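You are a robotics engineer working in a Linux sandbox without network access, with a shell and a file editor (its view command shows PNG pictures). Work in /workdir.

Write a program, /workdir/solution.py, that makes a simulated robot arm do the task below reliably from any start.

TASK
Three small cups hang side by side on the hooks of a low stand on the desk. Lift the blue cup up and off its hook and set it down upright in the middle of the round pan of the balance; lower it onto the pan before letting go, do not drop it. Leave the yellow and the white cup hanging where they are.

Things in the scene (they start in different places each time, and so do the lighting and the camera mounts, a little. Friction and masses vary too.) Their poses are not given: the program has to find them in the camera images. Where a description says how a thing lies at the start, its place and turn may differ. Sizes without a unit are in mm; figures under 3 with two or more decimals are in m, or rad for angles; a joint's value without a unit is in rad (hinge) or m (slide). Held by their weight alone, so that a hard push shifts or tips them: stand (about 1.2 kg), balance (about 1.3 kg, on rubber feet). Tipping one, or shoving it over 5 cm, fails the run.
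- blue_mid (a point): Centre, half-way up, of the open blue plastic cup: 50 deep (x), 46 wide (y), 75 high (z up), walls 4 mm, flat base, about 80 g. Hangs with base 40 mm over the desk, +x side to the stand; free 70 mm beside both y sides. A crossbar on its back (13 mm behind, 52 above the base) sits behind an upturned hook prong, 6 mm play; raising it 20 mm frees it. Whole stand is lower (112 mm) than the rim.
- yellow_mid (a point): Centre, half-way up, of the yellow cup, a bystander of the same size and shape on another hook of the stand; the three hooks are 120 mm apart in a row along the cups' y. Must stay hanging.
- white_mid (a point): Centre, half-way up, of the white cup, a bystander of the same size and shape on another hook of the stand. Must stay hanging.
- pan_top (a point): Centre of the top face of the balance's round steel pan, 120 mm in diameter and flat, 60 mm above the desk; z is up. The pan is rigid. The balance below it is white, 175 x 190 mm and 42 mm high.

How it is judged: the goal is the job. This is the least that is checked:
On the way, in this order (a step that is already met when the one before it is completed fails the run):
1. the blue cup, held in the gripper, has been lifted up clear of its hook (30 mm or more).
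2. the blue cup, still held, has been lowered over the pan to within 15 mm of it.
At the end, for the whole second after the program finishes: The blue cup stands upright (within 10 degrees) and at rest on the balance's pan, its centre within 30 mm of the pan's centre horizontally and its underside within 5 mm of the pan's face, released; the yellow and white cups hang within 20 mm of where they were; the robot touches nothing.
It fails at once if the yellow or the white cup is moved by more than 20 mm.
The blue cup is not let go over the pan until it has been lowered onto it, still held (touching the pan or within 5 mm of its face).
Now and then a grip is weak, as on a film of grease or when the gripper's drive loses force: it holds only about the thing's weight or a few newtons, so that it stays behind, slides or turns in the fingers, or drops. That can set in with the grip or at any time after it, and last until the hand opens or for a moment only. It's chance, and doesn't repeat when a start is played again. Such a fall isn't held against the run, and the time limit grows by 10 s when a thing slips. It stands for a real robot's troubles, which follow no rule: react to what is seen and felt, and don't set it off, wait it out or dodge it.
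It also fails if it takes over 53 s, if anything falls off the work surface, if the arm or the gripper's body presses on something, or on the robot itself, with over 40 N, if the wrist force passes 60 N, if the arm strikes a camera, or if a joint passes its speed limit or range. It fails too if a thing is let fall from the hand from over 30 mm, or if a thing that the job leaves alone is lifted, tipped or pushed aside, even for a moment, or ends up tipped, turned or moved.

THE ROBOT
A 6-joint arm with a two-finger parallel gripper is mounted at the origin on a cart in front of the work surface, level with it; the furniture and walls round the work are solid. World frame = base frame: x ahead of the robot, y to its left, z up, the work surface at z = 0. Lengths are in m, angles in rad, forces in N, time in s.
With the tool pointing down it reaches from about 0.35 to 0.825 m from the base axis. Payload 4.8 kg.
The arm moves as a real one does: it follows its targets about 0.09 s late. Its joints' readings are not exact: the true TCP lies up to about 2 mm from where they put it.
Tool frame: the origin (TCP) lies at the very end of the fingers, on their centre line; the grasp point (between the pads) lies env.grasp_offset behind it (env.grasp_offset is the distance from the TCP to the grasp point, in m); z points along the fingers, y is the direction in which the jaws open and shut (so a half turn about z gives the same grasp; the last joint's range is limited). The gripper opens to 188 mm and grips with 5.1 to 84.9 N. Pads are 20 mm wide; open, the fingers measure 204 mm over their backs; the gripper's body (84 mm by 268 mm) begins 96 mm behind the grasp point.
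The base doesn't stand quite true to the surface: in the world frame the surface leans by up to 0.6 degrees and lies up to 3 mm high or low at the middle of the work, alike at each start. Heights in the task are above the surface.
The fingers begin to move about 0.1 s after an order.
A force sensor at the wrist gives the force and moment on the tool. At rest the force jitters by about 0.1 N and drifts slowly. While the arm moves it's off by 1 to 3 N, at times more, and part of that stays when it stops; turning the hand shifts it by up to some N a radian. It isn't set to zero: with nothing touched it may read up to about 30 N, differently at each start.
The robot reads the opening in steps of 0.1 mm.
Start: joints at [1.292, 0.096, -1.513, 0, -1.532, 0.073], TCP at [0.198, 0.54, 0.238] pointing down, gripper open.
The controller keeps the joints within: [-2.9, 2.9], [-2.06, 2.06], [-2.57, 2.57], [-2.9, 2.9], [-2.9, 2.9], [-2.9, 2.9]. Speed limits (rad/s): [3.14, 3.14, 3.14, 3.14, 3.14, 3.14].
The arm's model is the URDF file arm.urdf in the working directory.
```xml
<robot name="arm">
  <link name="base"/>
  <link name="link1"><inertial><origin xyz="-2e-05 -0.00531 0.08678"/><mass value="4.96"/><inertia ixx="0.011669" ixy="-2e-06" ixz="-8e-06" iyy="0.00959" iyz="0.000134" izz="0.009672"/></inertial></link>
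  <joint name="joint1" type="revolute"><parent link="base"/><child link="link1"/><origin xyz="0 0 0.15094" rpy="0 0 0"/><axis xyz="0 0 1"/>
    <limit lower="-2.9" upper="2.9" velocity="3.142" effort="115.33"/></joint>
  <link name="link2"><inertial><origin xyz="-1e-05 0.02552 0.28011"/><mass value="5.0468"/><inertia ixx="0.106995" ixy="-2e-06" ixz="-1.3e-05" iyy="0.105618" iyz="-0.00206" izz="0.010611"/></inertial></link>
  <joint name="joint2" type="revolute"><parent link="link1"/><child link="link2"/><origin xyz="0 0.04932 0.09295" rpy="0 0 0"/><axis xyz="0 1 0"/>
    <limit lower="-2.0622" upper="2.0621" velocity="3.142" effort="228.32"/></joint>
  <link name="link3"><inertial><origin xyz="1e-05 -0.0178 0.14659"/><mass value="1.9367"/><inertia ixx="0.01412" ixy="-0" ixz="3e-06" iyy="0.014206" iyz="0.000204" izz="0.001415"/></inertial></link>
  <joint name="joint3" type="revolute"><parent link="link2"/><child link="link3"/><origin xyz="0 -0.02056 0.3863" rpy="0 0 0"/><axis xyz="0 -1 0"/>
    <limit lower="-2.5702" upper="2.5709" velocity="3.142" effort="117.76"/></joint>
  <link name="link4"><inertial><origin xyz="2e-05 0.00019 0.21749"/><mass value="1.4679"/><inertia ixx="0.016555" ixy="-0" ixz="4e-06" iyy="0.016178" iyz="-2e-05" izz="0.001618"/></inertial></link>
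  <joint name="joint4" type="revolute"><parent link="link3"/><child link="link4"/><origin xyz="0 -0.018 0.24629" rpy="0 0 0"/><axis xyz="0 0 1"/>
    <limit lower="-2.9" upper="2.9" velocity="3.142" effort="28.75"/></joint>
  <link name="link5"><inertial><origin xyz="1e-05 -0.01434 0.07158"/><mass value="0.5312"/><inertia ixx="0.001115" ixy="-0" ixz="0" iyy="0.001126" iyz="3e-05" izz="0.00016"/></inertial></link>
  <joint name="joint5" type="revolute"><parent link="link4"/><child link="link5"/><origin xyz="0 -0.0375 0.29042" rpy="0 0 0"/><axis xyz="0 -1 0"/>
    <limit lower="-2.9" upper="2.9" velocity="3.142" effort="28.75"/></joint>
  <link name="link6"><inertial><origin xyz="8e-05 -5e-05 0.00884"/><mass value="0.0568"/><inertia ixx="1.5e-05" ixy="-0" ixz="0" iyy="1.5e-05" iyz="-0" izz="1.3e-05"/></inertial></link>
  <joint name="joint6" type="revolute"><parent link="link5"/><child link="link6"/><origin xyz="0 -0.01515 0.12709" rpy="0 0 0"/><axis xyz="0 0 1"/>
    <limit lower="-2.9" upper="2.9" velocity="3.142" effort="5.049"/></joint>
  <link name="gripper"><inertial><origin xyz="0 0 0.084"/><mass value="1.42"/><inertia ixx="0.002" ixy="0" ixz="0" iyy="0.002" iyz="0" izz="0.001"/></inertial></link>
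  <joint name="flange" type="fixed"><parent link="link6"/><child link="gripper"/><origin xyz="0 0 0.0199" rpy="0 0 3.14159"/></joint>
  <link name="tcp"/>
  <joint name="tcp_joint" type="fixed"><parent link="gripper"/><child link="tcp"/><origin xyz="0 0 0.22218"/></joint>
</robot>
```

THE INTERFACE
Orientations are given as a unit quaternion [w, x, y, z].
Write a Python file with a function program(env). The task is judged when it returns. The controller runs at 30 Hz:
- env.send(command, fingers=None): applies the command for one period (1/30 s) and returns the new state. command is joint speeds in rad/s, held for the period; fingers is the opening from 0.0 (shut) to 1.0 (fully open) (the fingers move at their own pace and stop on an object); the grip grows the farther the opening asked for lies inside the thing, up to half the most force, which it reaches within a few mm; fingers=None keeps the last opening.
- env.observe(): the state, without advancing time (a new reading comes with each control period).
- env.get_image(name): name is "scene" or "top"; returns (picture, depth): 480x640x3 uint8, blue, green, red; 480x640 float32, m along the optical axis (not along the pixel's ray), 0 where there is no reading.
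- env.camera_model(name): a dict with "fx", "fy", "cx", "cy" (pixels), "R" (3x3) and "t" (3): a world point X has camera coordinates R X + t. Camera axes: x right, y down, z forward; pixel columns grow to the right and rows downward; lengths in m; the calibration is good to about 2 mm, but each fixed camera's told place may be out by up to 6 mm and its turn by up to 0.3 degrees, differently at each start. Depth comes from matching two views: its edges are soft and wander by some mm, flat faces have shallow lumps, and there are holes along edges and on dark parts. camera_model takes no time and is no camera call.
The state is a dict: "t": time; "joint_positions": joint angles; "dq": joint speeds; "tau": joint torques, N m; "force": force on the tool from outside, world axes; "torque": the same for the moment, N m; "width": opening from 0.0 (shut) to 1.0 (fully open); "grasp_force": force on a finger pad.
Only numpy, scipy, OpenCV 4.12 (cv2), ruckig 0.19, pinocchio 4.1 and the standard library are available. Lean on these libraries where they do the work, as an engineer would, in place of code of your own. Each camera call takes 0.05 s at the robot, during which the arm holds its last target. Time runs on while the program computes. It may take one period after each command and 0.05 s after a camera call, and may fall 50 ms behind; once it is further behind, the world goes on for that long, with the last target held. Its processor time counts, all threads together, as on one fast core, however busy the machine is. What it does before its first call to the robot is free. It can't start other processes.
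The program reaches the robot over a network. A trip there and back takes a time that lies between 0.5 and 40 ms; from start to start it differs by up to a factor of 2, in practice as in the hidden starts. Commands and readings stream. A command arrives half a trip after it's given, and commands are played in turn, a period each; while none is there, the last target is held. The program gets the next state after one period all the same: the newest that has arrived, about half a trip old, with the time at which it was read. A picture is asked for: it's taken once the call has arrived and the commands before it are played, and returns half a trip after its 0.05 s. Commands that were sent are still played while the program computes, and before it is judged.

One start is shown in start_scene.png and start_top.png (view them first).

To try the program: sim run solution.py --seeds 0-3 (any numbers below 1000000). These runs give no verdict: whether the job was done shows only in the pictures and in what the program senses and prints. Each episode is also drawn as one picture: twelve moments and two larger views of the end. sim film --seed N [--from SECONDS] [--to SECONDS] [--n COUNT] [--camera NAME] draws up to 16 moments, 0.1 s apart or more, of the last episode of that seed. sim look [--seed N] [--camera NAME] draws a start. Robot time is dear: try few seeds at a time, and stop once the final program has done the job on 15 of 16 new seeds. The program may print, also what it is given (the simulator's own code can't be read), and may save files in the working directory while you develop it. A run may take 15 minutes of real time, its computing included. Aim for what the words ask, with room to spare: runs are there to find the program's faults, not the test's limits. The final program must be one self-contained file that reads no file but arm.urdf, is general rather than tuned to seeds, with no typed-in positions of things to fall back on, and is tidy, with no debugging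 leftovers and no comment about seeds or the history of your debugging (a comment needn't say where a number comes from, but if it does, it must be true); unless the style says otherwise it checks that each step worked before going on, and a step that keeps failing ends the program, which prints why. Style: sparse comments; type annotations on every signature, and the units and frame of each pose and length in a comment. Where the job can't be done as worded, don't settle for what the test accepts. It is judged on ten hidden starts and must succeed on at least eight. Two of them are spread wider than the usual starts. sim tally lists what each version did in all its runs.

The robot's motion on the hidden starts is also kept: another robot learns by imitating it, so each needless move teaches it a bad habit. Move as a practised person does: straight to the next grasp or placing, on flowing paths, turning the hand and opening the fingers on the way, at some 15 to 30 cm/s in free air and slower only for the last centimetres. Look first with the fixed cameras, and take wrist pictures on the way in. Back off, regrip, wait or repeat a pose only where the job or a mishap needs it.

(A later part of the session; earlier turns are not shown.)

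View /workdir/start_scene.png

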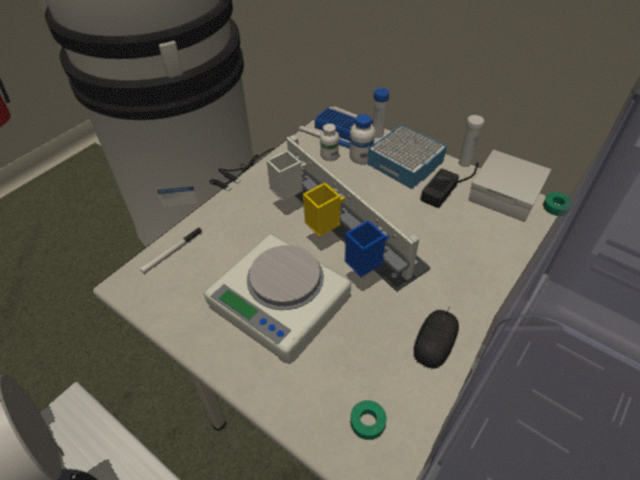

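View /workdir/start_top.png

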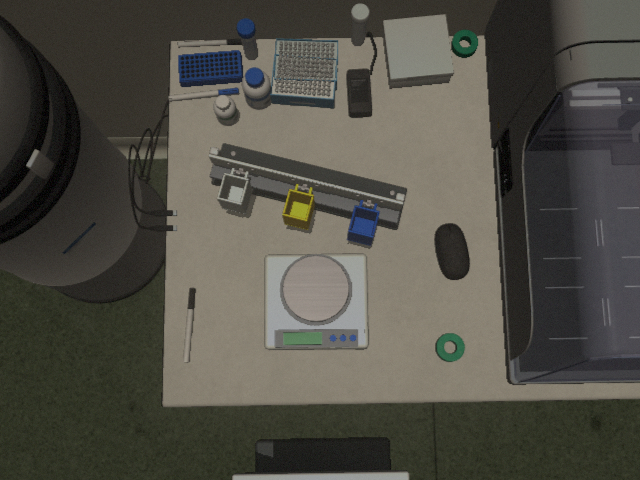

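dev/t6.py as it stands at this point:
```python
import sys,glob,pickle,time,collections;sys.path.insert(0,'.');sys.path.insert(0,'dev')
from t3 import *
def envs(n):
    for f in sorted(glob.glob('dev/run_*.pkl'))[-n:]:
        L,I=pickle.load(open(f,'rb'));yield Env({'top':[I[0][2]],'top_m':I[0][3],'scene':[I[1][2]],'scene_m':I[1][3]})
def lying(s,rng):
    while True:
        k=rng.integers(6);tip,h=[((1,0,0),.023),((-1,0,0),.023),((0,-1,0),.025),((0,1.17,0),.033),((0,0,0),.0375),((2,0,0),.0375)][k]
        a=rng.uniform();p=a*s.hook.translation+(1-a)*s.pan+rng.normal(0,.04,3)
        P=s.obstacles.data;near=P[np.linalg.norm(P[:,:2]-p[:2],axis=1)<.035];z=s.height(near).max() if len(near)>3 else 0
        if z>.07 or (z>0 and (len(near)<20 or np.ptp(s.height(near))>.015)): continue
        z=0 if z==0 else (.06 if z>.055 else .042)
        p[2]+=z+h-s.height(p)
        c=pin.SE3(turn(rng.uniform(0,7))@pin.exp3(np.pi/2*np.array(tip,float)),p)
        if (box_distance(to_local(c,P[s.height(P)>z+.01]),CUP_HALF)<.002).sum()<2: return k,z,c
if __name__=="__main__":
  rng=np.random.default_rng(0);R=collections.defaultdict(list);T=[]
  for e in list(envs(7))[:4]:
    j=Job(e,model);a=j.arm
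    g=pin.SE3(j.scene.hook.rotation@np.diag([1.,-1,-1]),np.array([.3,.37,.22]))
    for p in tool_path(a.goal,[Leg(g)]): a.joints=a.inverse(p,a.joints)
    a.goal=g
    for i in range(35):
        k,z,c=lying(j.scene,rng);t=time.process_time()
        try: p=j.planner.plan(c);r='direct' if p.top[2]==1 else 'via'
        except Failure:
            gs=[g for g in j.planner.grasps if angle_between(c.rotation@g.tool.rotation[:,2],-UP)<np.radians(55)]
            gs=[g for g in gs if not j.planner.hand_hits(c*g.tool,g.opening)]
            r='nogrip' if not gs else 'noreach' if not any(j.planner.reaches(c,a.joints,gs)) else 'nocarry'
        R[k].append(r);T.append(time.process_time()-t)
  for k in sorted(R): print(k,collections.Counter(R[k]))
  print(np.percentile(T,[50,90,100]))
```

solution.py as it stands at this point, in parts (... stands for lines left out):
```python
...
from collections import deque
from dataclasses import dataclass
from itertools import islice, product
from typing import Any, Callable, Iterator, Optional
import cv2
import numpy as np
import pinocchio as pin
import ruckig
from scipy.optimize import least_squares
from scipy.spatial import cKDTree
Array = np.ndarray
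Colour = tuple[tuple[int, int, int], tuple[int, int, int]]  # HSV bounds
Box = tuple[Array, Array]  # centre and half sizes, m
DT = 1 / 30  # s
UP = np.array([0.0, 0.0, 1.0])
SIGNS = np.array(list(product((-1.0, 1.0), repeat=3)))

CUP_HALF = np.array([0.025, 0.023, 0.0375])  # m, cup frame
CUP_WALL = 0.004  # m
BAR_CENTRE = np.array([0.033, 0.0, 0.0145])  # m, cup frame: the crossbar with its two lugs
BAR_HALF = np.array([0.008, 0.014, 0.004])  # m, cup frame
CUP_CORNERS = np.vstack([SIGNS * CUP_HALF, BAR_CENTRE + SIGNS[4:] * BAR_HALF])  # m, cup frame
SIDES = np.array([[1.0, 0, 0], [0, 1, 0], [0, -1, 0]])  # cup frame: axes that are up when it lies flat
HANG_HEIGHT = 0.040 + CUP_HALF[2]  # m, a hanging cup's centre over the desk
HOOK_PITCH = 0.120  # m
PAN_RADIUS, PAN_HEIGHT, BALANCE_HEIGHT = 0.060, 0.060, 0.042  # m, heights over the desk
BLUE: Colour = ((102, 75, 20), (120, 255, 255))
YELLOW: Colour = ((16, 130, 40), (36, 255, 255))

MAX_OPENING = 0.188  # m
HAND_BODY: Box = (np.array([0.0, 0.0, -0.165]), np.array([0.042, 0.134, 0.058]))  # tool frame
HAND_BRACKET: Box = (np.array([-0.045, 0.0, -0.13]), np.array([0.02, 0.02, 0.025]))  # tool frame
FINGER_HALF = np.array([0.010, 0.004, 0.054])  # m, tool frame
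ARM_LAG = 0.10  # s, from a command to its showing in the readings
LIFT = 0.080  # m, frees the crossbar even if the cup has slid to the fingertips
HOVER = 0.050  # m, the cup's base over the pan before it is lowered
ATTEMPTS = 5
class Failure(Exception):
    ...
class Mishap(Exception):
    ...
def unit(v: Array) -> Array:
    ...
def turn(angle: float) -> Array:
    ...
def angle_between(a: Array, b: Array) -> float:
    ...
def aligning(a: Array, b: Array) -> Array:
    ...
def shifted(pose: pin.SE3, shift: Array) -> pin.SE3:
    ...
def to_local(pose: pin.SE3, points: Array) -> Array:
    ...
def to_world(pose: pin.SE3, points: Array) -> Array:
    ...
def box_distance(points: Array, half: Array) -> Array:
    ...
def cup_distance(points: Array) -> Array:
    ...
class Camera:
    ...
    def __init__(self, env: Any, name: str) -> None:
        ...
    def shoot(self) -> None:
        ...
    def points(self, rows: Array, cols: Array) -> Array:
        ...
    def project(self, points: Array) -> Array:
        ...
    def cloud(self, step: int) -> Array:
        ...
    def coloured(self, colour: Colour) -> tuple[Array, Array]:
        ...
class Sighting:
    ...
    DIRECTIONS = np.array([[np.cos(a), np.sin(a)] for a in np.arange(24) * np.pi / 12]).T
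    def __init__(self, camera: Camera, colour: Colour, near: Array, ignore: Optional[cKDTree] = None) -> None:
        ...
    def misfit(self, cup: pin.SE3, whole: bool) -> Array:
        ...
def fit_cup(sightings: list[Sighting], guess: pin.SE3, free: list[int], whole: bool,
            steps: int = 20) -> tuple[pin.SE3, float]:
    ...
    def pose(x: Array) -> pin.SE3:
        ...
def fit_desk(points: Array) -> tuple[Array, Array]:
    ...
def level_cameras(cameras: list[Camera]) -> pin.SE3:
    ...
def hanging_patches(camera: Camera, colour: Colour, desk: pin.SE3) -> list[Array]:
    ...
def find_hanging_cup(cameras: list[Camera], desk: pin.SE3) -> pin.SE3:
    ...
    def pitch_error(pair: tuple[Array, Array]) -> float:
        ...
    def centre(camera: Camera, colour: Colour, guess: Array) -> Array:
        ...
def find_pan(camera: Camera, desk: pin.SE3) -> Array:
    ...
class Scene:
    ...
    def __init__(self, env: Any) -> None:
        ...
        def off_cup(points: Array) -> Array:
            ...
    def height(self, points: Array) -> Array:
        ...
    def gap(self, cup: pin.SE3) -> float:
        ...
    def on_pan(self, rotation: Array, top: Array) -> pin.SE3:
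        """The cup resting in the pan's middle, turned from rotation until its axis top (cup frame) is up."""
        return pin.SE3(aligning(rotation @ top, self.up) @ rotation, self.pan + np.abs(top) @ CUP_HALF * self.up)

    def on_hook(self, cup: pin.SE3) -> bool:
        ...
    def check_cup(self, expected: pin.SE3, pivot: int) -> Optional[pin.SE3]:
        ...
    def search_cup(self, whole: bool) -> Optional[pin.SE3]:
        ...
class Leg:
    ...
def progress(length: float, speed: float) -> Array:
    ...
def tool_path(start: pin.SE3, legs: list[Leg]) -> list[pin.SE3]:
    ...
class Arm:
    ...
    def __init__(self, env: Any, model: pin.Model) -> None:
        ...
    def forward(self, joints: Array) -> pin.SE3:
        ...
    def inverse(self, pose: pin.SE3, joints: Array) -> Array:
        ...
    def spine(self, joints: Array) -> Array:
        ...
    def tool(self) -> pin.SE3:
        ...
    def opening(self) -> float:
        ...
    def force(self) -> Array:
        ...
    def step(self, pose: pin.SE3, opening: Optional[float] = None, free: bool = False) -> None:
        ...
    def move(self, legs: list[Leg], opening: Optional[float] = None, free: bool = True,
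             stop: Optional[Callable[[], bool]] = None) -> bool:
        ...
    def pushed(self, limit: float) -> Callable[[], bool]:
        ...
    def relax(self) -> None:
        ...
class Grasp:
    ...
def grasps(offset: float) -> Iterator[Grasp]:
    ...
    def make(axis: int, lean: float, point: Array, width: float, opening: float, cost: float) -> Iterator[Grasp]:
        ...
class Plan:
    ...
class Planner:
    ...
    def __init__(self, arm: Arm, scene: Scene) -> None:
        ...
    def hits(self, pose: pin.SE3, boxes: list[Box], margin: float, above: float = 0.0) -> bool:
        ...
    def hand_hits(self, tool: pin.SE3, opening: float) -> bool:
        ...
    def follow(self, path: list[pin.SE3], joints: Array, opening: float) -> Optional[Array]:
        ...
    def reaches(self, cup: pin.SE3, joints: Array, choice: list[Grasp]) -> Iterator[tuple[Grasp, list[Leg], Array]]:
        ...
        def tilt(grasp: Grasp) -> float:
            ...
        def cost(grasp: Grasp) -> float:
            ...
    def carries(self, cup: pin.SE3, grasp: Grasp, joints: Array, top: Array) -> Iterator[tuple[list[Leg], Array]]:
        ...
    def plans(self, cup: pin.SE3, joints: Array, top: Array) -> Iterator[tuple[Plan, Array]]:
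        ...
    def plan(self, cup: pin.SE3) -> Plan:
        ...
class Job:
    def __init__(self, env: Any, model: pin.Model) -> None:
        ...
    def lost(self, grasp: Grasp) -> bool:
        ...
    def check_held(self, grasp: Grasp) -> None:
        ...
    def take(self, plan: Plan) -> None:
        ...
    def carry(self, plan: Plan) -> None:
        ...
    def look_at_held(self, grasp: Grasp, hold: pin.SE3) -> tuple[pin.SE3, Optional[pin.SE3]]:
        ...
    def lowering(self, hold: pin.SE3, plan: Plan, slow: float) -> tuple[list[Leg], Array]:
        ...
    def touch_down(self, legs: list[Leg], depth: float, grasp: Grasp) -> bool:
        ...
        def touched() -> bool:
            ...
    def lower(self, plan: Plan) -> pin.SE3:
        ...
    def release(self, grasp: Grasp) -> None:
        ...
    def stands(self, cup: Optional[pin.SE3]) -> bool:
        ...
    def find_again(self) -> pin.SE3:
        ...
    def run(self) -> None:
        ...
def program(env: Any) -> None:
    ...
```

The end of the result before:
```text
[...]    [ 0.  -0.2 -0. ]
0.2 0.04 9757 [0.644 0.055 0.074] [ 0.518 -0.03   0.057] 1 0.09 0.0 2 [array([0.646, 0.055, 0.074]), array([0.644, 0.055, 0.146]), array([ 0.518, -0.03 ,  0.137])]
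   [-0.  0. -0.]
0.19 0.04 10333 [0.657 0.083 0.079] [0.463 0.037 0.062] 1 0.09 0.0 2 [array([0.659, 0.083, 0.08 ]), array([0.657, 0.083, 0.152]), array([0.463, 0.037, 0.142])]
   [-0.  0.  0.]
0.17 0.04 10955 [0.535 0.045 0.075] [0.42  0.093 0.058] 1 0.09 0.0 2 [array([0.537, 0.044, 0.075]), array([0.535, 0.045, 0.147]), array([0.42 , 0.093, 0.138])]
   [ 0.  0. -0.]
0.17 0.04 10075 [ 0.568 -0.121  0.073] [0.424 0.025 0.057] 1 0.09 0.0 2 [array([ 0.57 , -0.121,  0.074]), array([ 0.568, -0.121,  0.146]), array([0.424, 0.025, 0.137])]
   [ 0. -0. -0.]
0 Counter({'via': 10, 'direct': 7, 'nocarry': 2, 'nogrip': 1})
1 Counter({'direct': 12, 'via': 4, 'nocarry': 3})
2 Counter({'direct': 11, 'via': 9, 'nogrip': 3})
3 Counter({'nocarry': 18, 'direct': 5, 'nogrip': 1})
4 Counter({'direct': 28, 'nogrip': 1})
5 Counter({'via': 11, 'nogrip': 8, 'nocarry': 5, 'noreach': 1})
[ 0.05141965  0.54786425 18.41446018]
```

```bash
cd /workdir; python3 - <<'E'
s=open('solution.py').read()
s=s.replace("SIDES = np.array([[1.0, 0, 0], [0, 1, 0], [0, -1, 0]])  # cup frame: axes that are up when it lies flat",
"SIDES = np.array([[1, 0, 0], [0, 1, 0], [0, -1, 0], [-0.96, 0, 0.28]])  # cup frame: up, as it lies on each side")
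s=s.replace("""        return pin.SE3(aligning(rotation @ top, self.up) @ rotation, self.pan + np.abs(top) @ CUP_HALF * self.up)""",
"""        height = -(CUP_CORNERS @ top).min()
        return pin.SE3(aligning(rotation @ top, self.up) @ rotation, self.pan + height * self.up)""")
open('solution.py','w').write(s)
E
sed -i 's/(0,1.17,0),.033/(0,.82,0),.0345/' dev/t6.py; OMP_NUM_THREADS=1 python3 dev/t6.py
mk(){ (cat solution.py dev/tail.py dev/fault.py; echo "DELAY,DUR,WIDTH=$1") > dev/f.py; }
mk "1.5,.25,50"; sim run dev/f.py --seeds 103; mk "1.3,.25,50"; sim run dev/f.py --seeds 112-114
```

```text
0 Counter({'via': 9, 'direct': 8, 'nocarry': 2, 'nogrip': 2})
1 Counter({'direct': 10, 'nocarry': 5, 'via': 3, 'nogrip': 1})
2 Counter({'direct': 11, 'via': 9, 'nogrip': 3})
3 Counter({'direct': 22, 'via': 2})
4 Counter({'direct': 24, 'nogrip': 1})
5 Counter({'via': 12, 'nogrip': 11, 'nocarry': 5})
[ 0.05210387  0.52945712 19.67393023]
seed 103: ran (23.09 s, 11.95 s of it while the program computed)
  peaks (forces smoothed over 0.04 s; joint_speed as a share of its limit): {'wrist_N': 5.62, 'joint_speed': 0.22}
  printed:
      [0.23] plan (([0.6284, -0.0955, 0.0738], [0.0, 0.0, 30.0]), 1, 0.046, 0.0, [0.0, 0.0, 1.0], 2, 4)
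      [4.62] take ('trim', [0.6, 3.8, -2.2], 'err', [0.1, 1.6, -1.5], 45.7, 42.4)
    attempt 1: the cup slipped out of the fingers
      [7.81] search_cup ([0.5579, -0.09, 0.0232], [90.0, 0.0, 66.0])
      [10.30] search_cup ([0.5585, -0.0894, 0.0217], [86.0, -1.0, 68.0])
    stopped: the hand has no clear way to take the cup as it lies and stand it on the pan
seed 103 drawn, picture: /workdir/pics/film_15_103.png
1 run
seed 112: ran (29.1 s, 1.15 s of it while the program computed)
  peaks (forces smoothed over 0.04 s; joint_speed as a share of its limit): {'wrist_N': 11.94, 'joint_speed': 0.59}
  printed:
      [0.26] plan (([0.6433, 0.0845, 0.0763], [-0.0, 0.0, -2.0]), 1, 0.046, 0.0, [0.0, 0.0, 1.0], 2, 3)
      [4.19] take ('trim', [-0.4, 3.6, -2.2], 'err', [-0.4, 1.4, -1.8], 45.7, 42.4)
    attempt 1: the cup slipped out of the fingers
      [7.19] search_cup None
      [9.86] search_cup ([0.5736, -0.0343, 0.0254], [87.0, 0.0, 90.0])
      [9.93] plan (([0.5736, -0.0343, 0.0254], [87.0, 0.0, 90.0]), 0, 0.05, 1.87, [0.0, 1.0, 0.0], 2, 2)
      [13.19] take ('trim', [1.1, 4.7, -0.8], 'err', [0.5, 2.9, -0.5], 49.8, 42.3)
      [14.88] check_cup ([-1.0, 0.9, -0.3], [1.6, 0.0, -0.0], 'gap', 49.9, 'off', [-0.2, -1.0])
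      [15.54] touch_down (True, 5.4)
      [15.59] check_cup ([0.0, 0.1, -1.5], [-3.0, 0.0, -0.0], 'gap', 1.9, 'off', [-1.4, 0.1])
      [16.74] check_cup ([-1.0, 1.0, 1.2], [2.0, 0.0, -0.0], 'gap', 4.2, 'off', [-0.2, -0.9])
      [17.09] search_cup ([0.4491, -0.0611, 0.0854], [-19.0, -89.0, -155.0])
      [19.81] search_cup ([0.4526, -0.0625, 0.0867], [88.0, 2.0, 91.0])
    attempt 2: the cup is not yet standing in the middle of the pan
      [19.86] plan (([0.4526, -0.0625, 0.0867], [88.0, 2.0, 91.0]), 0, 0.05, 1.61, [0.0, 0.0, 1.0], 2, 2)
      [23.02] take ('trim', [-0.1, 2.1, -1.0], 'err', [-0.8, -0.4, -0.4], 50.2, 41.9)
      [25.55] check_cup ([0.4, -0.8, 4.1], [4.8, 0.0, -0.0], 'gap', 52.3, 'off', [0.4, -0.8])
      [26.65] touch_down (True, 0.3)
      [27.80] check_cup ([0.5, -5.5, -0.3], [0.6, -0.0, -0.0], 'gap', -1.1, 'off', [0.5, -5.5])
    done: the blue cup stands on the pan
seed 113: ran (20.26 s, 0.89 s of it while the program computed)
  peaks (forces smoothed over 0.04 s; joint_speed as a share of its limit): {'wrist_N': 52.9, 'joint_speed': 0.27}
  printed:
      [0.20] plan (([0.518, 0.1653, 0.0795], [0.0, 0.0, 15.0]), 1, 0.046, 0.0, [0.0, 0.0, 1.0], 2, 4)
      [3.60] take ('trim', [-1.4, 3.5, -2.4], 'err', [-0.9, 1.4, -1.9], 45.7, 42.4)
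    attempt 1: the cup slipped out of the fingers
      [6.68] search_cup None
      [9.22] search_cup ([0.4176, 0.0773, 0.0425], [4.0, -3.0, -14.0])
      [9.22] plan (([0.4176, 0.0773, 0.0425], [4.0, -3.0, -14.0]), 1, 0.046, 0.0, [0.0, 0.0, 1.0], 2, 2)
    attempt 2: the hand met something on its way to the cup
      [13.67] search_cup ([0.4161, 0.0762, 0.0446], [-3.0, 0.0, -26.0])
      [13.67] plan (([0.4161, 0.0762, 0.0446], [-3.0, 0.0, -26.0]), 1, 0.046, 0.0, [0.0, 0.0, 1.0], 2, 2)
      [15.27] take ('trim', [-2.3, 1.9, -1.4], 'err', [-1.9, 0.5, -0.6], 49.3, 38.8)
      [17.09] check_cup ([0.6, -3.0, 0.0], [-0.0, 2.0, -0.0], 'gap', 49.2, 'off', [-0.6, -3.0])
      [17.76] touch_down (True, 5.2)
      [17.81] check_cup ([1.5, -0.1, 0.2], [-0.0, 1.6, -0.0], 'gap', 3.3, 'off', [1.4, -0.8])
      [18.96] check_cup ([0.0, 3.2, -1.5], [-0.0, 0.2, -0.0], 'gap', 1.7, 'off', [2.7, 2.1])
    done: the blue cup stands on the pan
seed 114: ran (31.49 s, 0.96 s of it while the program computed)
  peaks (forces smoothed over 0.04 s; joint_speed as a share of its limit): {'wrist_N': 4.03, 'joint_speed': 0.7}
  printed:
      [0.22] plan (([0.6416, -0.1316, 0.0758], [0.0, 0.0, 6.0]), 1, 0.046, 0.0, [0.0, 0.0, 1.0], 2, 3)
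      [4.75] take ('trim', [0.7, 3.7, -2.2], 'err', [0.1, 1.6, -1.7], 45.7, 42.4)
    attempt 1: the cup slipped out of the fingers
      [7.78] search_cup None
      [10.48] search_cup ([0.6132, -0.1625, 0.0244], [91.0, 4.0, 134.0])
      [10.57] plan (([0.6132, -0.1625, 0.0244], [91.0, 4.0, 134.0]), 0, 0.05, 1.87, [0.0, 1.0, 0.0], 2, 2)
      [14.27] take ('trim', [1.6, 3.7, -0.8], 'err', [0.5, 1.1, -0.4], 50.8, 41.2)
      [16.21] check_cup ([0.8, 4.7, 0.8], [-2.7, -0.0, -0.0], 'gap', 53.0, 'off', [0.2, 1.1])
      [17.21] touch_down (True, -0.1)
      [18.36] check_cup ([4.1, -0.3, 1.7], [-1.0, -0.0, -0.0], 'gap', -0.6, 'off', [-1.5, 4.1])
      [18.96] search_cup ([0.4406, -0.1002, 0.0867], [90.0, 0.0, 133.0])
      [21.59] search_cup ([0.4417, -0.0994, 0.0859], [89.0, 3.0, 135.0])
    attempt 2: the cup is not yet standing in the middle of the pan
      [21.65] plan (([0.4417, -0.0994, 0.0859], [89.0, 3.0, 135.0]), 0, 0.05, 1.61, [0.0, 0.0, 1.0], 2, 3)
      [24.82] take ('trim', [0.0, 2.7, -1.4], 'err', [-0.5, 0.1, -0.4], 50.6, 41.6)
      [28.23] check_cup ([-5.2, -1.1, 7.9], [-1.1, -0.0, 0.0], 'gap', 57.5, 'off', [-4.6, -2.2])
    the cup has shifted in the fingers
      [29.03] touch_down (True, 3.4)
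      [30.19] check_cup ([-2.7, -2.9, -3.7], [-0.5, -0.0, 0.0], 'gap', -1.1, 'off', [-1.9, -3.3])
    done: the blue cup stands on the pan
seed 112 drawn, picture: /workdir/pics/film_18_112.png
seed 113 drawn, picture: /workdir/pics/film_18_113.png
seed 114 drawn, picture: /workdir/pics/film_18_114.png
3 run
```

View /workdir/pics/film_18_113.png

View /workdir/pics/film_18_114.png

View /workdir/pics/film_15_103.png

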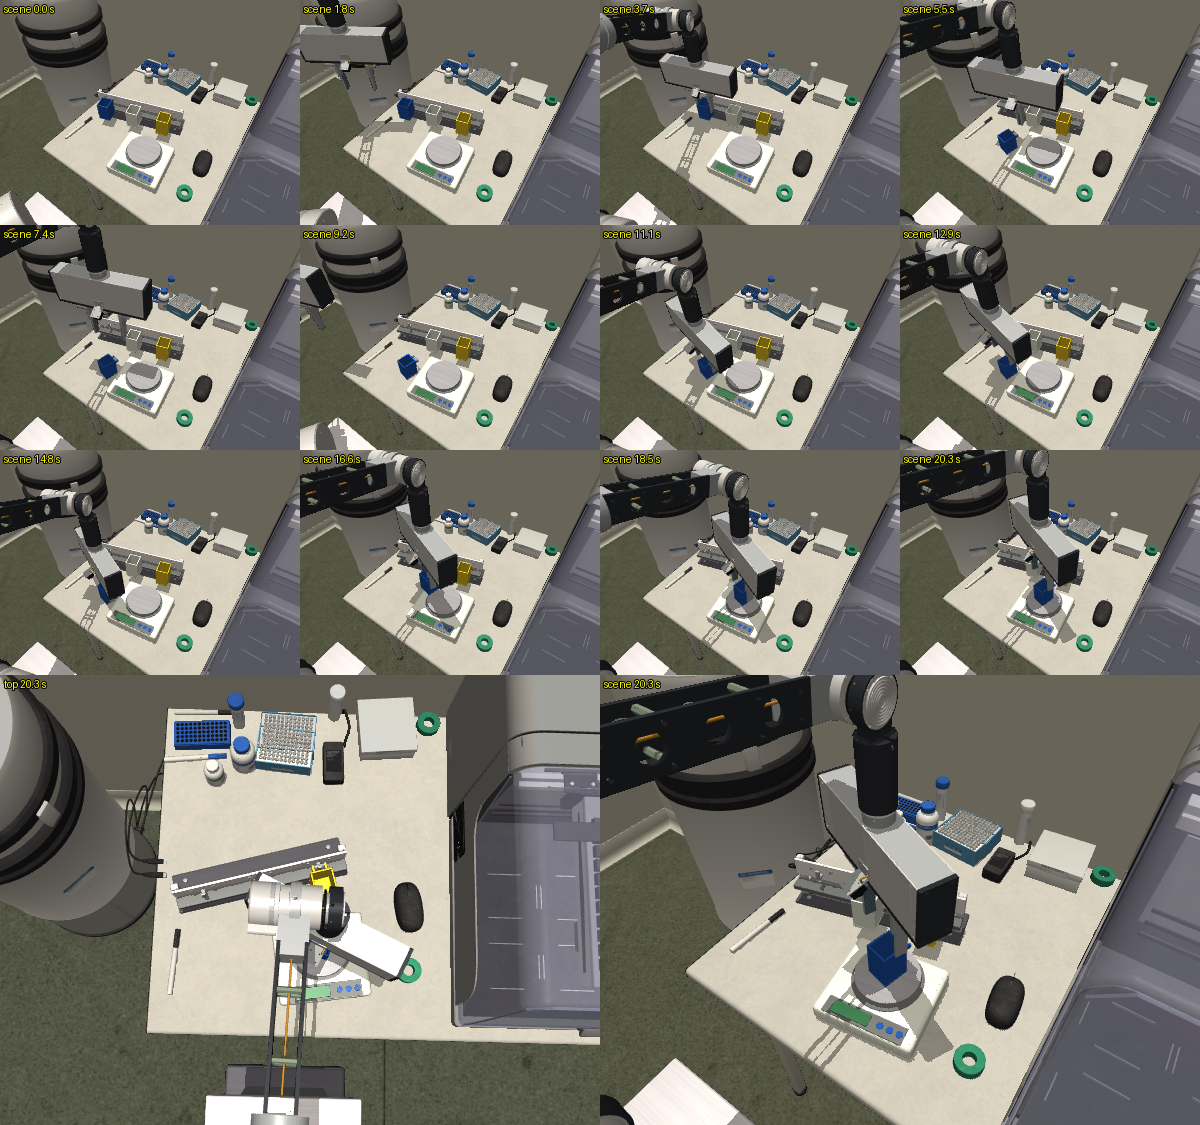

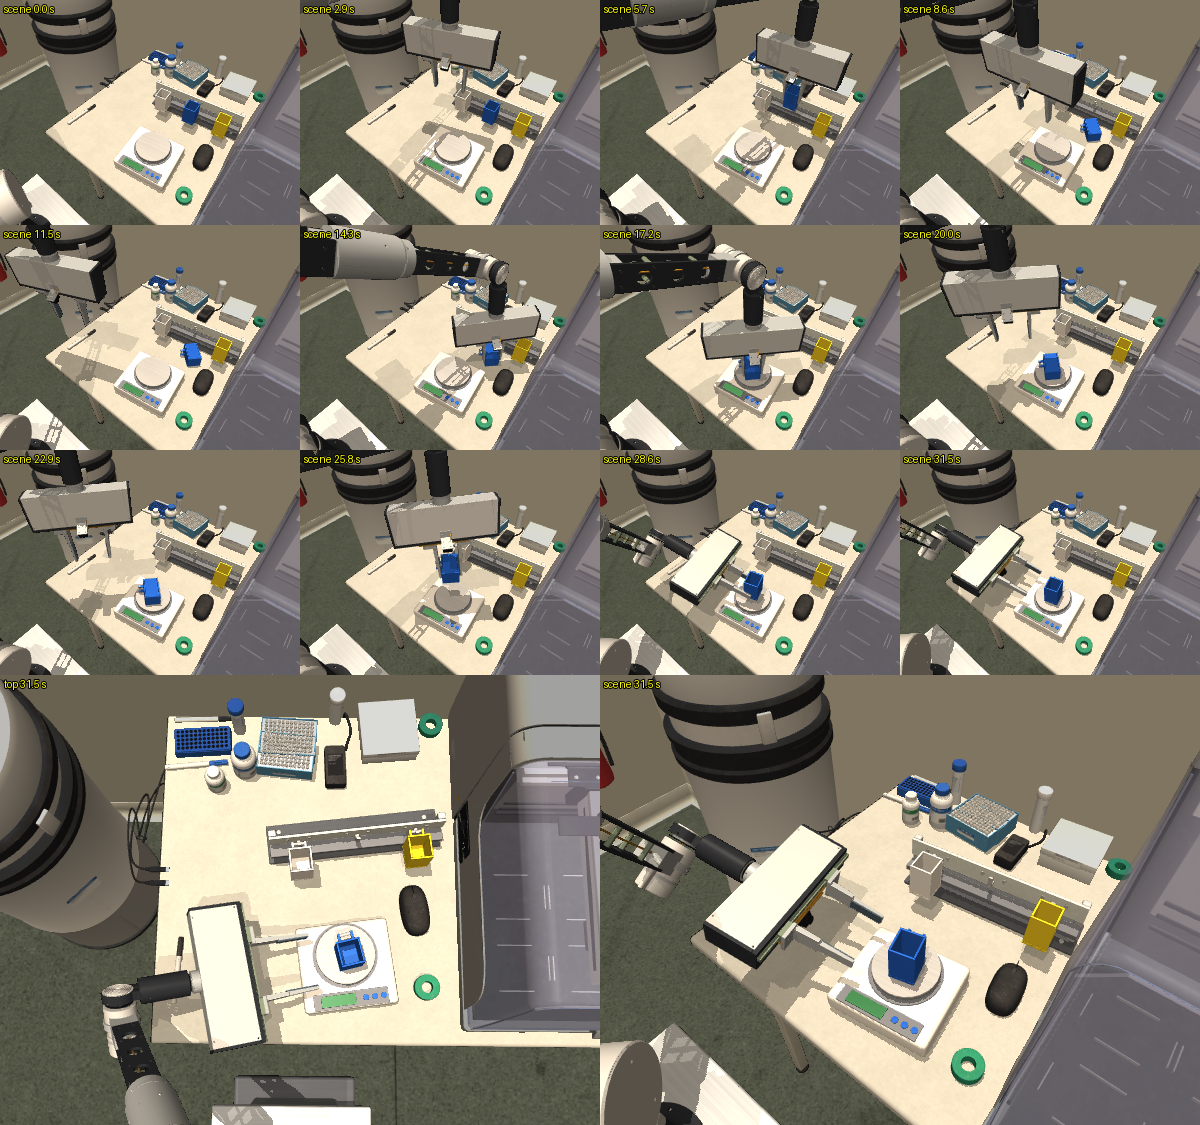

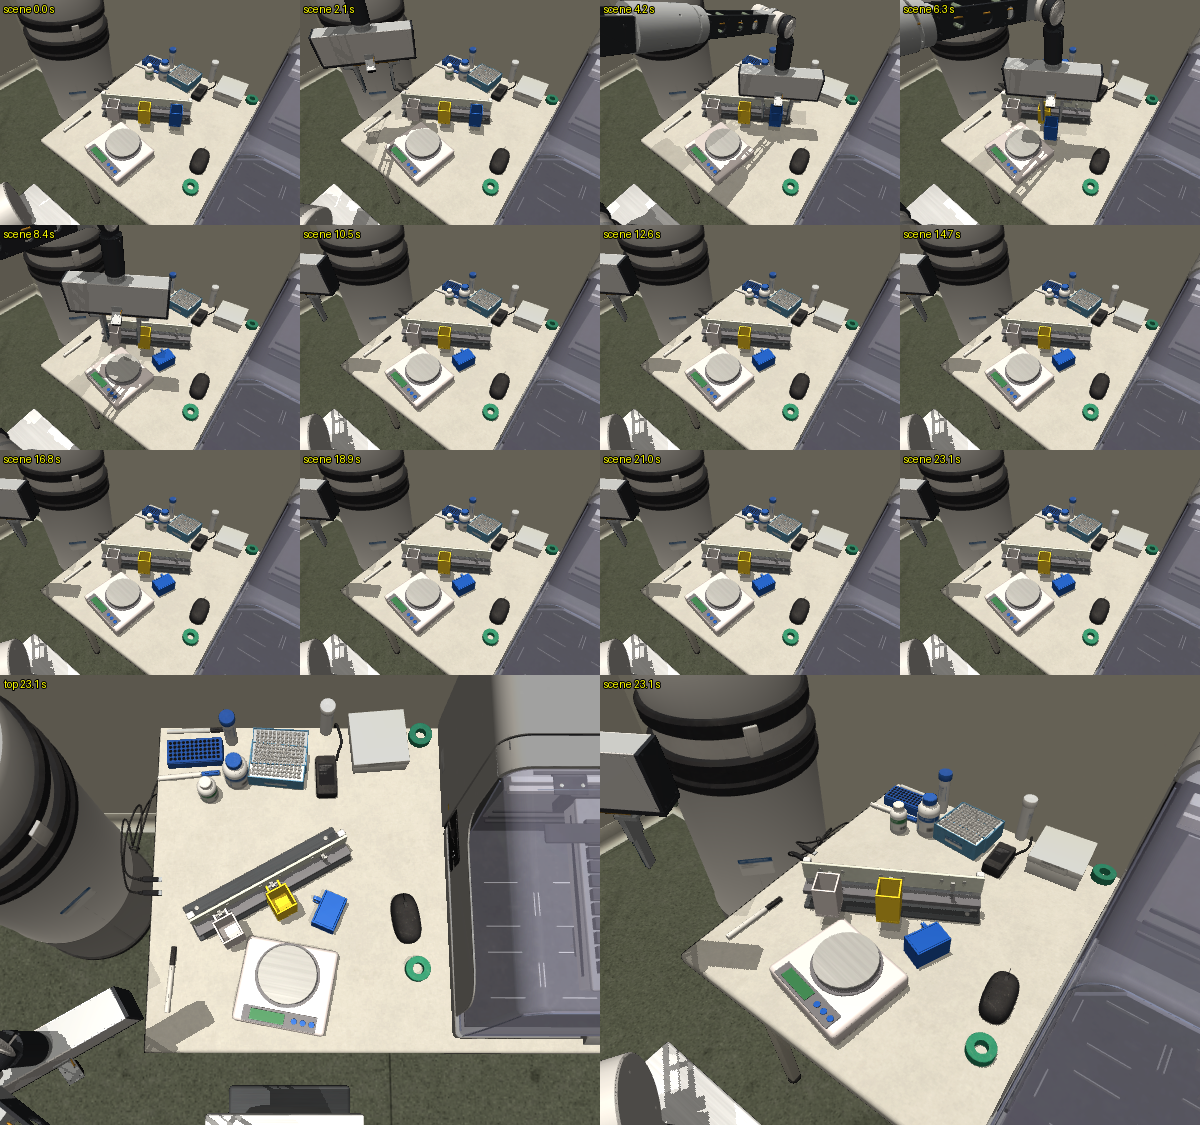

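```bash
cd /workdir; cat > dev/t7.py <<'E'
import sys;sys.path.insert(0,'dev')
from t6 import *
import solution as S
out=[]
for f in sorted(glob.glob('dev/run_*.pkl'))[-7:]:
    L,I=pickle.load(open(f,'rb'));e=Env({'top':[I[0][2]],'top_m':I[0][3],'scene':[I[1][2]],'scene_m':I[1][3]});j=Job(e,model)
    for k in range(2,len(I)):
        if I[k][0]!='top': continue
        e.d['top']=[I[k][2]];e.d['scene']=[I[k+1][2]]
        fits=[];o=S.fit_cup
        def g(*a,**kw): r=o(*a,**kw);fits.append(r);return r
        S.fit_cup=g
        q=L[np.searchsorted(L[:,0],I[k][1])-1,1:7];whole=bool(j.arm.forward(q).translation[1]>.25)
        c=j.scene.search_cup(whole);S.fit_cup=o
        print(f[-10:],round(I[k][1],1),whole,j.scene.hook.translation.round(2),[(round(r[1]*1e3,2),np.degrees(pin.rpy.matrixToRpy(r[0].rotation)).round().tolist()) for r in sorted(fits[-6:],key=lambda r:r[1])[:4]])
        if not fits: continue
        c=min(fits[-6:],key=lambda r:r[1])[0];col=[]
        for cam in j.scene.cameras:
            px=cam.project(to_world(c,CUP_CORNERS));m=px[:8].mean(0).astype(int)-45
            im=cv2.resize(e.get_image(cam.name)[0][m[1]:m[1]+90,m[0]:m[0]+90],None,fx=2.5,fy=2.5)
            for i,p in enumerate(px): cv2.circle(im,tuple(((p-m+.5)*2.5).astype(int).tolist()),2,(0,255,0) if i>7 else (0,0,255) if i%2 else (0,255,255),-1)
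            col.append(im)
        out.append(np.vstack(col))
while len(out)%8: out.append(out[0]*0)
cv2.imwrite('dev/z.png',np.vstack([np.hstack(out[i:i+8]) for i in range(0,len(out),8)]))
E
OMP_NUM_THREADS=1 python3 dev/t7.py
```

View /workdir/dev/z.png

```text
390678.pkl 7.6 False [ 0.63 -0.1   0.07] [(0.93, [92.0, 2.0, 58.0]), (1.07, [-94.0, -5.0, -115.0]), (1.14, [121.0, -83.0, 27.0]), (1.17, [-127.0, 83.0, -160.0])]
390678.pkl 10.2 True [ 0.63 -0.1   0.07] [(0.98, [91.0, -2.0, 60.0]), (1.15, [99.0, -86.0, 51.0]), (1.17, [-98.0, 87.0, -128.0]), (1.28, [-90.0, -1.0, -115.0])]
817533.pkl 7.2 False [0.6  0.02 0.07] [(0.61, [-0.0, 3.0, 0.0]), (0.63, [180.0, 5.0, -0.0]), (0.71, [-2.0, -6.0, -176.0]), (0.72, [-180.0, -4.0, -180.0])]
858615.pkl 7.2 False [0.63 0.02 0.08] [(1.97, [179.0, 2.0, 21.0]), (1.98, [1.0, -2.0, -159.0]), (1.99, [-175.0, 4.0, -163.0]), (2.0, [-0.0, 2.0, 22.0])]
858615.pkl 9.8 True [0.63 0.02 0.08] [(0.93, [-0.0, -3.0, 24.0]), (1.38, [-1.0, -5.0, -154.0]), (1.54, [-180.0, -4.0, 23.0]), (1.82, [-1.0, -2.0, -66.0])]
196229.pkl 7.6 False [ 0.63 -0.1   0.07] [(0.5, [90.0, 0.0, 66.0]), (0.6, [-106.0, 89.0, -129.0]), (0.61, [103.0, -86.0, 53.0]), (0.69, [-90.0, -2.0, -114.0])]
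196229.pkl 10.1 True [ 0.63 -0.1   0.07] [(0.84, [86.0, -1.0, 68.0]), (1.12, [83.0, -85.0, 74.0]), (1.13, [-80.0, 86.0, -104.0]), (1.19, [-96.0, -1.0, 68.0])]
844278.pkl 6.4 False [0.52 0.17 0.08] [(1.86, [-2.0, 1.0, -15.0]), (1.97, [3.0, -14.0, 166.0]), (1.98, [178.0, 10.0, -21.0]), (2.04, [-178.0, -12.0, 166.0])]
844278.pkl 8.9 True [0.52 0.17 0.08] [(1.02, [4.0, -3.0, -14.0]), (1.57, [-2.0, -6.0, 170.0]), (1.63, [-178.0, -1.0, -11.0]), (1.75, [-5.0, 3.0, -102.0])]
844278.pkl 13.4 False [0.52 0.17 0.08] [(0.72, [-3.0, 0.0, -26.0]), (0.94, [4.0, -5.0, 158.0]), (1.07, [-178.0, -5.0, -43.0]), (1.19, [143.0, -87.0, 13.0])]
279214.pkl 7.0 False [0.64 0.08 0.08] [(1.89, [-154.0, 76.0, -156.0]), (1.91, [143.0, -77.0, 33.0]), (2.01, [97.0, 3.0, 85.0]), (2.05, [-100.0, 2.0, -96.0])]
279214.pkl 9.5 True [0.64 0.08 0.08] [(1.09, [87.0, 0.0, 90.0]), (1.22, [-19.0, -88.0, -161.0]), (1.22, [19.0, 88.0, 19.0]), (1.48, [-97.0, 1.0, 89.0])]
279214.pkl 16.9 False [0.64 0.08 0.08] [(0.68, [-19.0, -89.0, -155.0]), (0.74, [3.0, 89.0, 9.0]), (0.76, [89.0, -2.0, 87.0]), (0.88, [-89.0, 1.0, -92.0])]
279214.pkl 19.4 True [0.64 0.08 0.08] [(1.0, [88.0, 2.0, 91.0]), (1.04, [41.0, 83.0, 42.0]), (1.04, [-41.0, -83.0, -138.0]), (1.17, [142.0, -82.0, -142.0])]
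162547.pkl 7.6 False [ 0.64 -0.13  0.08] [(1.42, [93.0, -1.0, 134.0]), (1.58, [-96.0, 8.0, -41.0]), (1.64, [-114.0, -77.0, -18.0]), (1.66, [113.0, 78.0, 161.0])]
162547.pkl 10.2 True [ 0.64 -0.13  0.08] [(0.85, [91.0, 4.0, 134.0]), (1.13, [108.0, 88.0, 153.0]), (1.13, [-108.0, -88.0, -27.0]), (1.17, [-89.0, 2.0, 135.0])]
162547.pkl 18.7 False [ 0.64 -0.13  0.08] [(0.38, [90.0, 0.0, 133.0]), (0.65, [-90.0, -2.0, -44.0]), (0.76, [-84.0, -87.0, -51.0]), (0.76, [84.0, 87.0, 129.0])]
162547.pkl 21.4 True [ 0.64 -0.13  0.08] [(0.88, [89.0, 3.0, 135.0]), (1.1, [113.0, 86.0, 159.0]), (1.1, [-113.0, -86.0, -21.0]), (1.26, [-91.0, 2.0, -40.0])]
```

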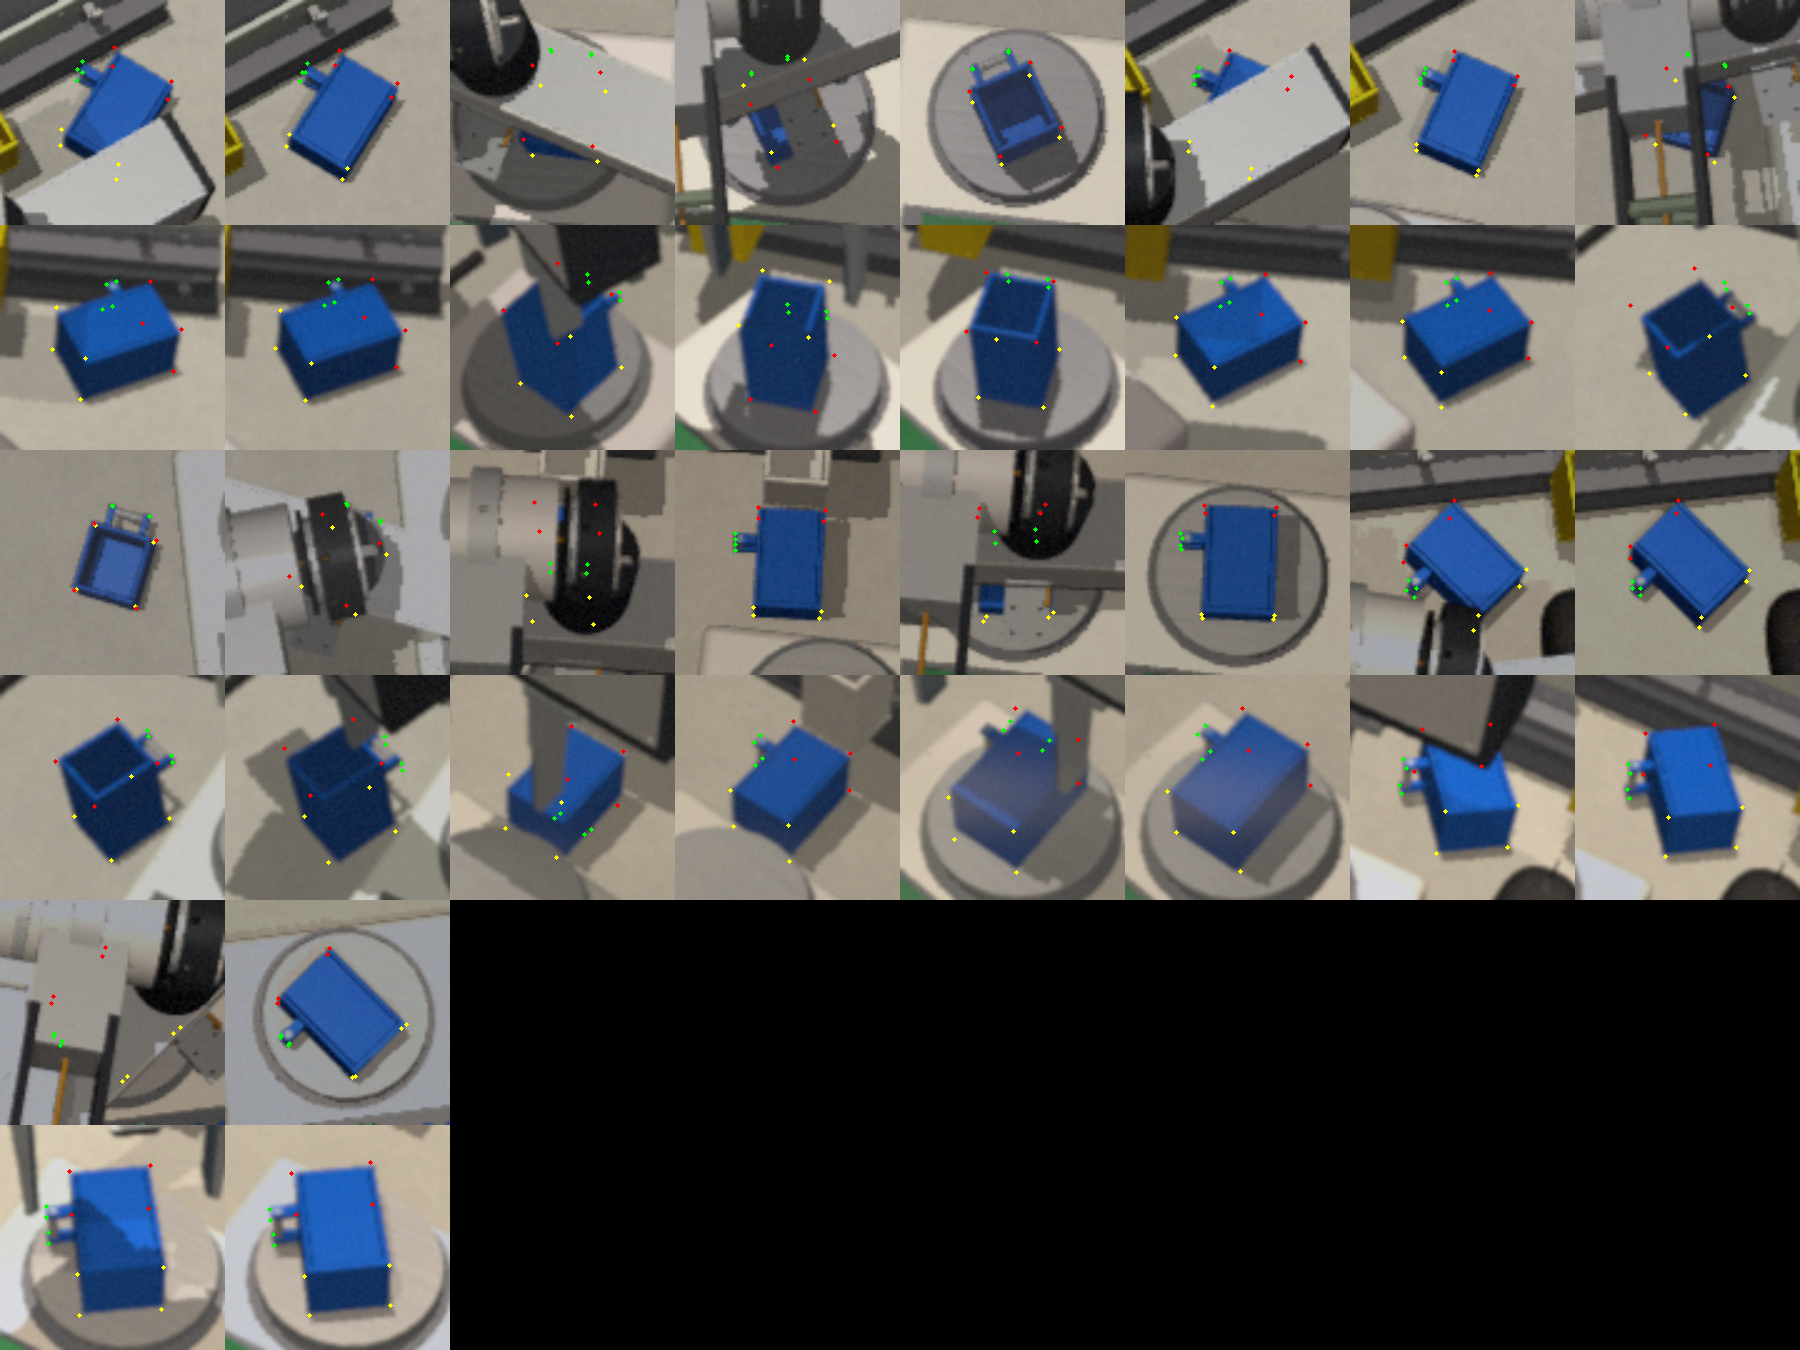

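```bash
cd /workdir; cat > dev/t8.py <<'E'
import sys;sys.path.insert(0,'dev')
from t6 import *
for tag in('196229','844278'):
  f=glob.glob(f'dev/run_*{tag}.pkl')[0]
  L,I=pickle.load(open(f,'rb'));e=Env({'top':[I[0][2]],'top_m':I[0][3],'scene':[I[1][2]],'scene_m':I[1][3]});j=Job(e,model)
  k=[k for k in range(2,len(I)) if I[k][0]=='top'][1];e.d['top']=[I[k][2]];e.d['scene']=[I[k+1][2]]
  q=L[np.searchsorted(L[:,0],I[k][1])-1,1:7];c=j.scene.search_cup(True);P=j.planner;j.arm.joints=q
  print(c.translation,j.scene.pan)
  if tag=='844278':
    i=np.argmax(np.linalg.norm(L[:,7:10]-L[0,7:10],axis=1))
    for r in L[i-8:i+2]: print(round(r[0],2),to_local(c,j.arm.forward(r[1:7]).translation).round(4),(r[7:10]-L[0,7:10]).round(1),r[10])
    Q=to_local(c,j.scene.obstacles.data);print(np.sort(Q[(abs(Q[:,0])<.012)&(Q[:,1]<0),1])[-8:])
    continue
  for g,legs,there in P.reaches(c,q,P.grasps):
    print(g.axis,g.opening,round(g.cost,2),[len(list(P.carries(c,g,there,t))) for t in [UP,*SIDES] if angle_between(g.tool.rotation[:,2],-t)<1.33],there.round(1))
  for sp in range(0,360,30):
    laid=j.scene.on_pan(turn(np.radians(sp))@c.rotation,SIDES[1])
    print(sp,[(round(g.cost,1),len(list(P.carries(laid,g,th,UP)))) for g,l,th in P.reaches(laid,q,[g for g in P.grasps if angle_between(g.tool.rotation[:,2],-UP)<1.33])])
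E
OMP_NUM_THREADS=1 python3 dev/t8.py
```

```text
[ 0.5584879  -0.08940859  0.02166796] [ 0.42206938 -0.00278238  0.0570666 ]
0 0.094 1.87 [11] [-0.1  0.1 -1.9 -0.  -1.   0.3]
0 0.094 1.87 [6] [-0.1  0.1 -1.9 -0.  -1.  -2.8]
0 0.07 2.17 [11] [-0.1  0.1 -1.9 -0.  -1.   0.3]
0 0.07 2.17 [6] [-0.1  0.1 -1.9 -0.  -1.  -2.8]
0 [(np.float64(1.6), 0), (np.float64(1.3), 0), (np.float64(1.6), 0), (np.float64(1.9), 0), (np.float64(1.6), 0), (np.float64(1.9), 0)]
30 [(np.float64(1.6), 0), (np.float64(1.3), 0), (np.float64(1.9), 0), (np.float64(1.6), 0)]
60 [(np.float64(1.6), 0), (np.float64(1.3), 0), (np.float64(1.6), 0), (np.float64(1.3), 0), (np.float64(1.9), 0), (np.float64(1.6), 0), (np.float64(1.9), 0), (np.float64(1.6), 0)]
90 [(np.float64(1.6), 0), (np.float64(1.3), 0), (np.float64(1.6), 0), (np.float64(1.3), 0), (np.float64(1.9), 0), (np.float64(1.6), 0), (np.float64(1.9), 0), (np.float64(1.6), 0)]
120 [(np.float64(1.6), 0), (np.float64(1.6), 0), (np.float64(1.3), 0), (np.float64(1.3), 0), (np.float64(1.9), 0), (np.float64(1.9), 0), (np.float64(1.6), 0), (np.float64(1.6), 0)]
150 [(np.float64(1.6), 0), (np.float64(1.6), 0), (np.float64(1.3), 0), (np.float64(1.3), 0), (np.float64(1.9), 0), (np.float64(1.9), 0), (np.float64(1.6), 0), (np.float64(1.6), 0)]
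180 [(np.float64(1.6), 0), (np.float64(1.6), 0), (np.float64(1.9), 0), (np.float64(1.9), 0)]
210 [(np.float64(1.6), 0), (np.float64(1.9), 0)]
240 [(np.float64(1.6), 0), (np.float64(1.3), 0), (np.float64(1.6), 0), (np.float64(1.3), 0), (np.float64(1.9), 0), (np.float64(1.6), 0), (np.float64(1.9), 0), (np.float64(1.6), 0)]
270 [(np.float64(1.6), 0), (np.float64(1.3), 0), (np.float64(1.6), 0), (np.float64(1.3), 0), (np.float64(1.9), 0), (np.float64(1.6), 0), (np.float64(1.9), 0), (np.float64(1.6), 0)]
300 [(np.float64(1.6), 0), (np.float64(1.6), 0), (np.float64(1.3), 0), (np.float64(1.3), 0), (np.float64(1.9), 0), (np.float64(1.9), 0), (np.float64(1.6), 0), (np.float64(1.6), 0)]
330 [(np.float64(1.6), 0), (np.float64(1.6), 0), (np.float64(1.3), 0), (np.float64(1.3), 0), (np.float64(1.9), 0), (np.float64(1.9), 0), (np.float64(1.6), 0), (np.float64(1.6), 0)]
[0.41756699 0.07732704 0.04246814] [ 0.45319293 -0.06355167  0.06209315]
11.22 [ 0.0012 -0.003   0.0103] [-0.5  0.4 -1.1] 90.0153911564626
11.26 [ 0.001  -0.0029  0.0056] [-0.5 -0.1 -1.1] 90.0153911564626
11.29 [ 0.0012 -0.003   0.0029] [-9.   0.2 21.1] 90.0153911564626
11.32 [ 0.0015 -0.003   0.0025] [-13.1   1.9  37.9] 90.0153911564626
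11.36 [ 0.0013 -0.0029  0.0022] [-15.5  -2.1  38.5] 90.0153911564626
11.39 [ 0.0012 -0.0028  0.0022] [-17.3  -3.6  39. ] 90.0153911564626
11.42 [ 0.0014 -0.0029  0.002 ] [-18.8  -1.1  47.9] 90.0153911564626
11.46 [ 0.0014 -0.0029  0.0019] [-19.6  -1.3  48.8] 90.0153911564626
11.49 [ 0.0014 -0.0028  0.0019] [-19.9  -1.7  49.3] 90.0153911564626
11.52 [ 0.0014 -0.0029  0.0019] [-19.9  -1.7  49. ] 90.0153911564626
[-0.07230586 -0.06469686 -0.06173066 -0.05984995 -0.05665738 -0.05513171
 -0.05367548 -0.05199331]
```

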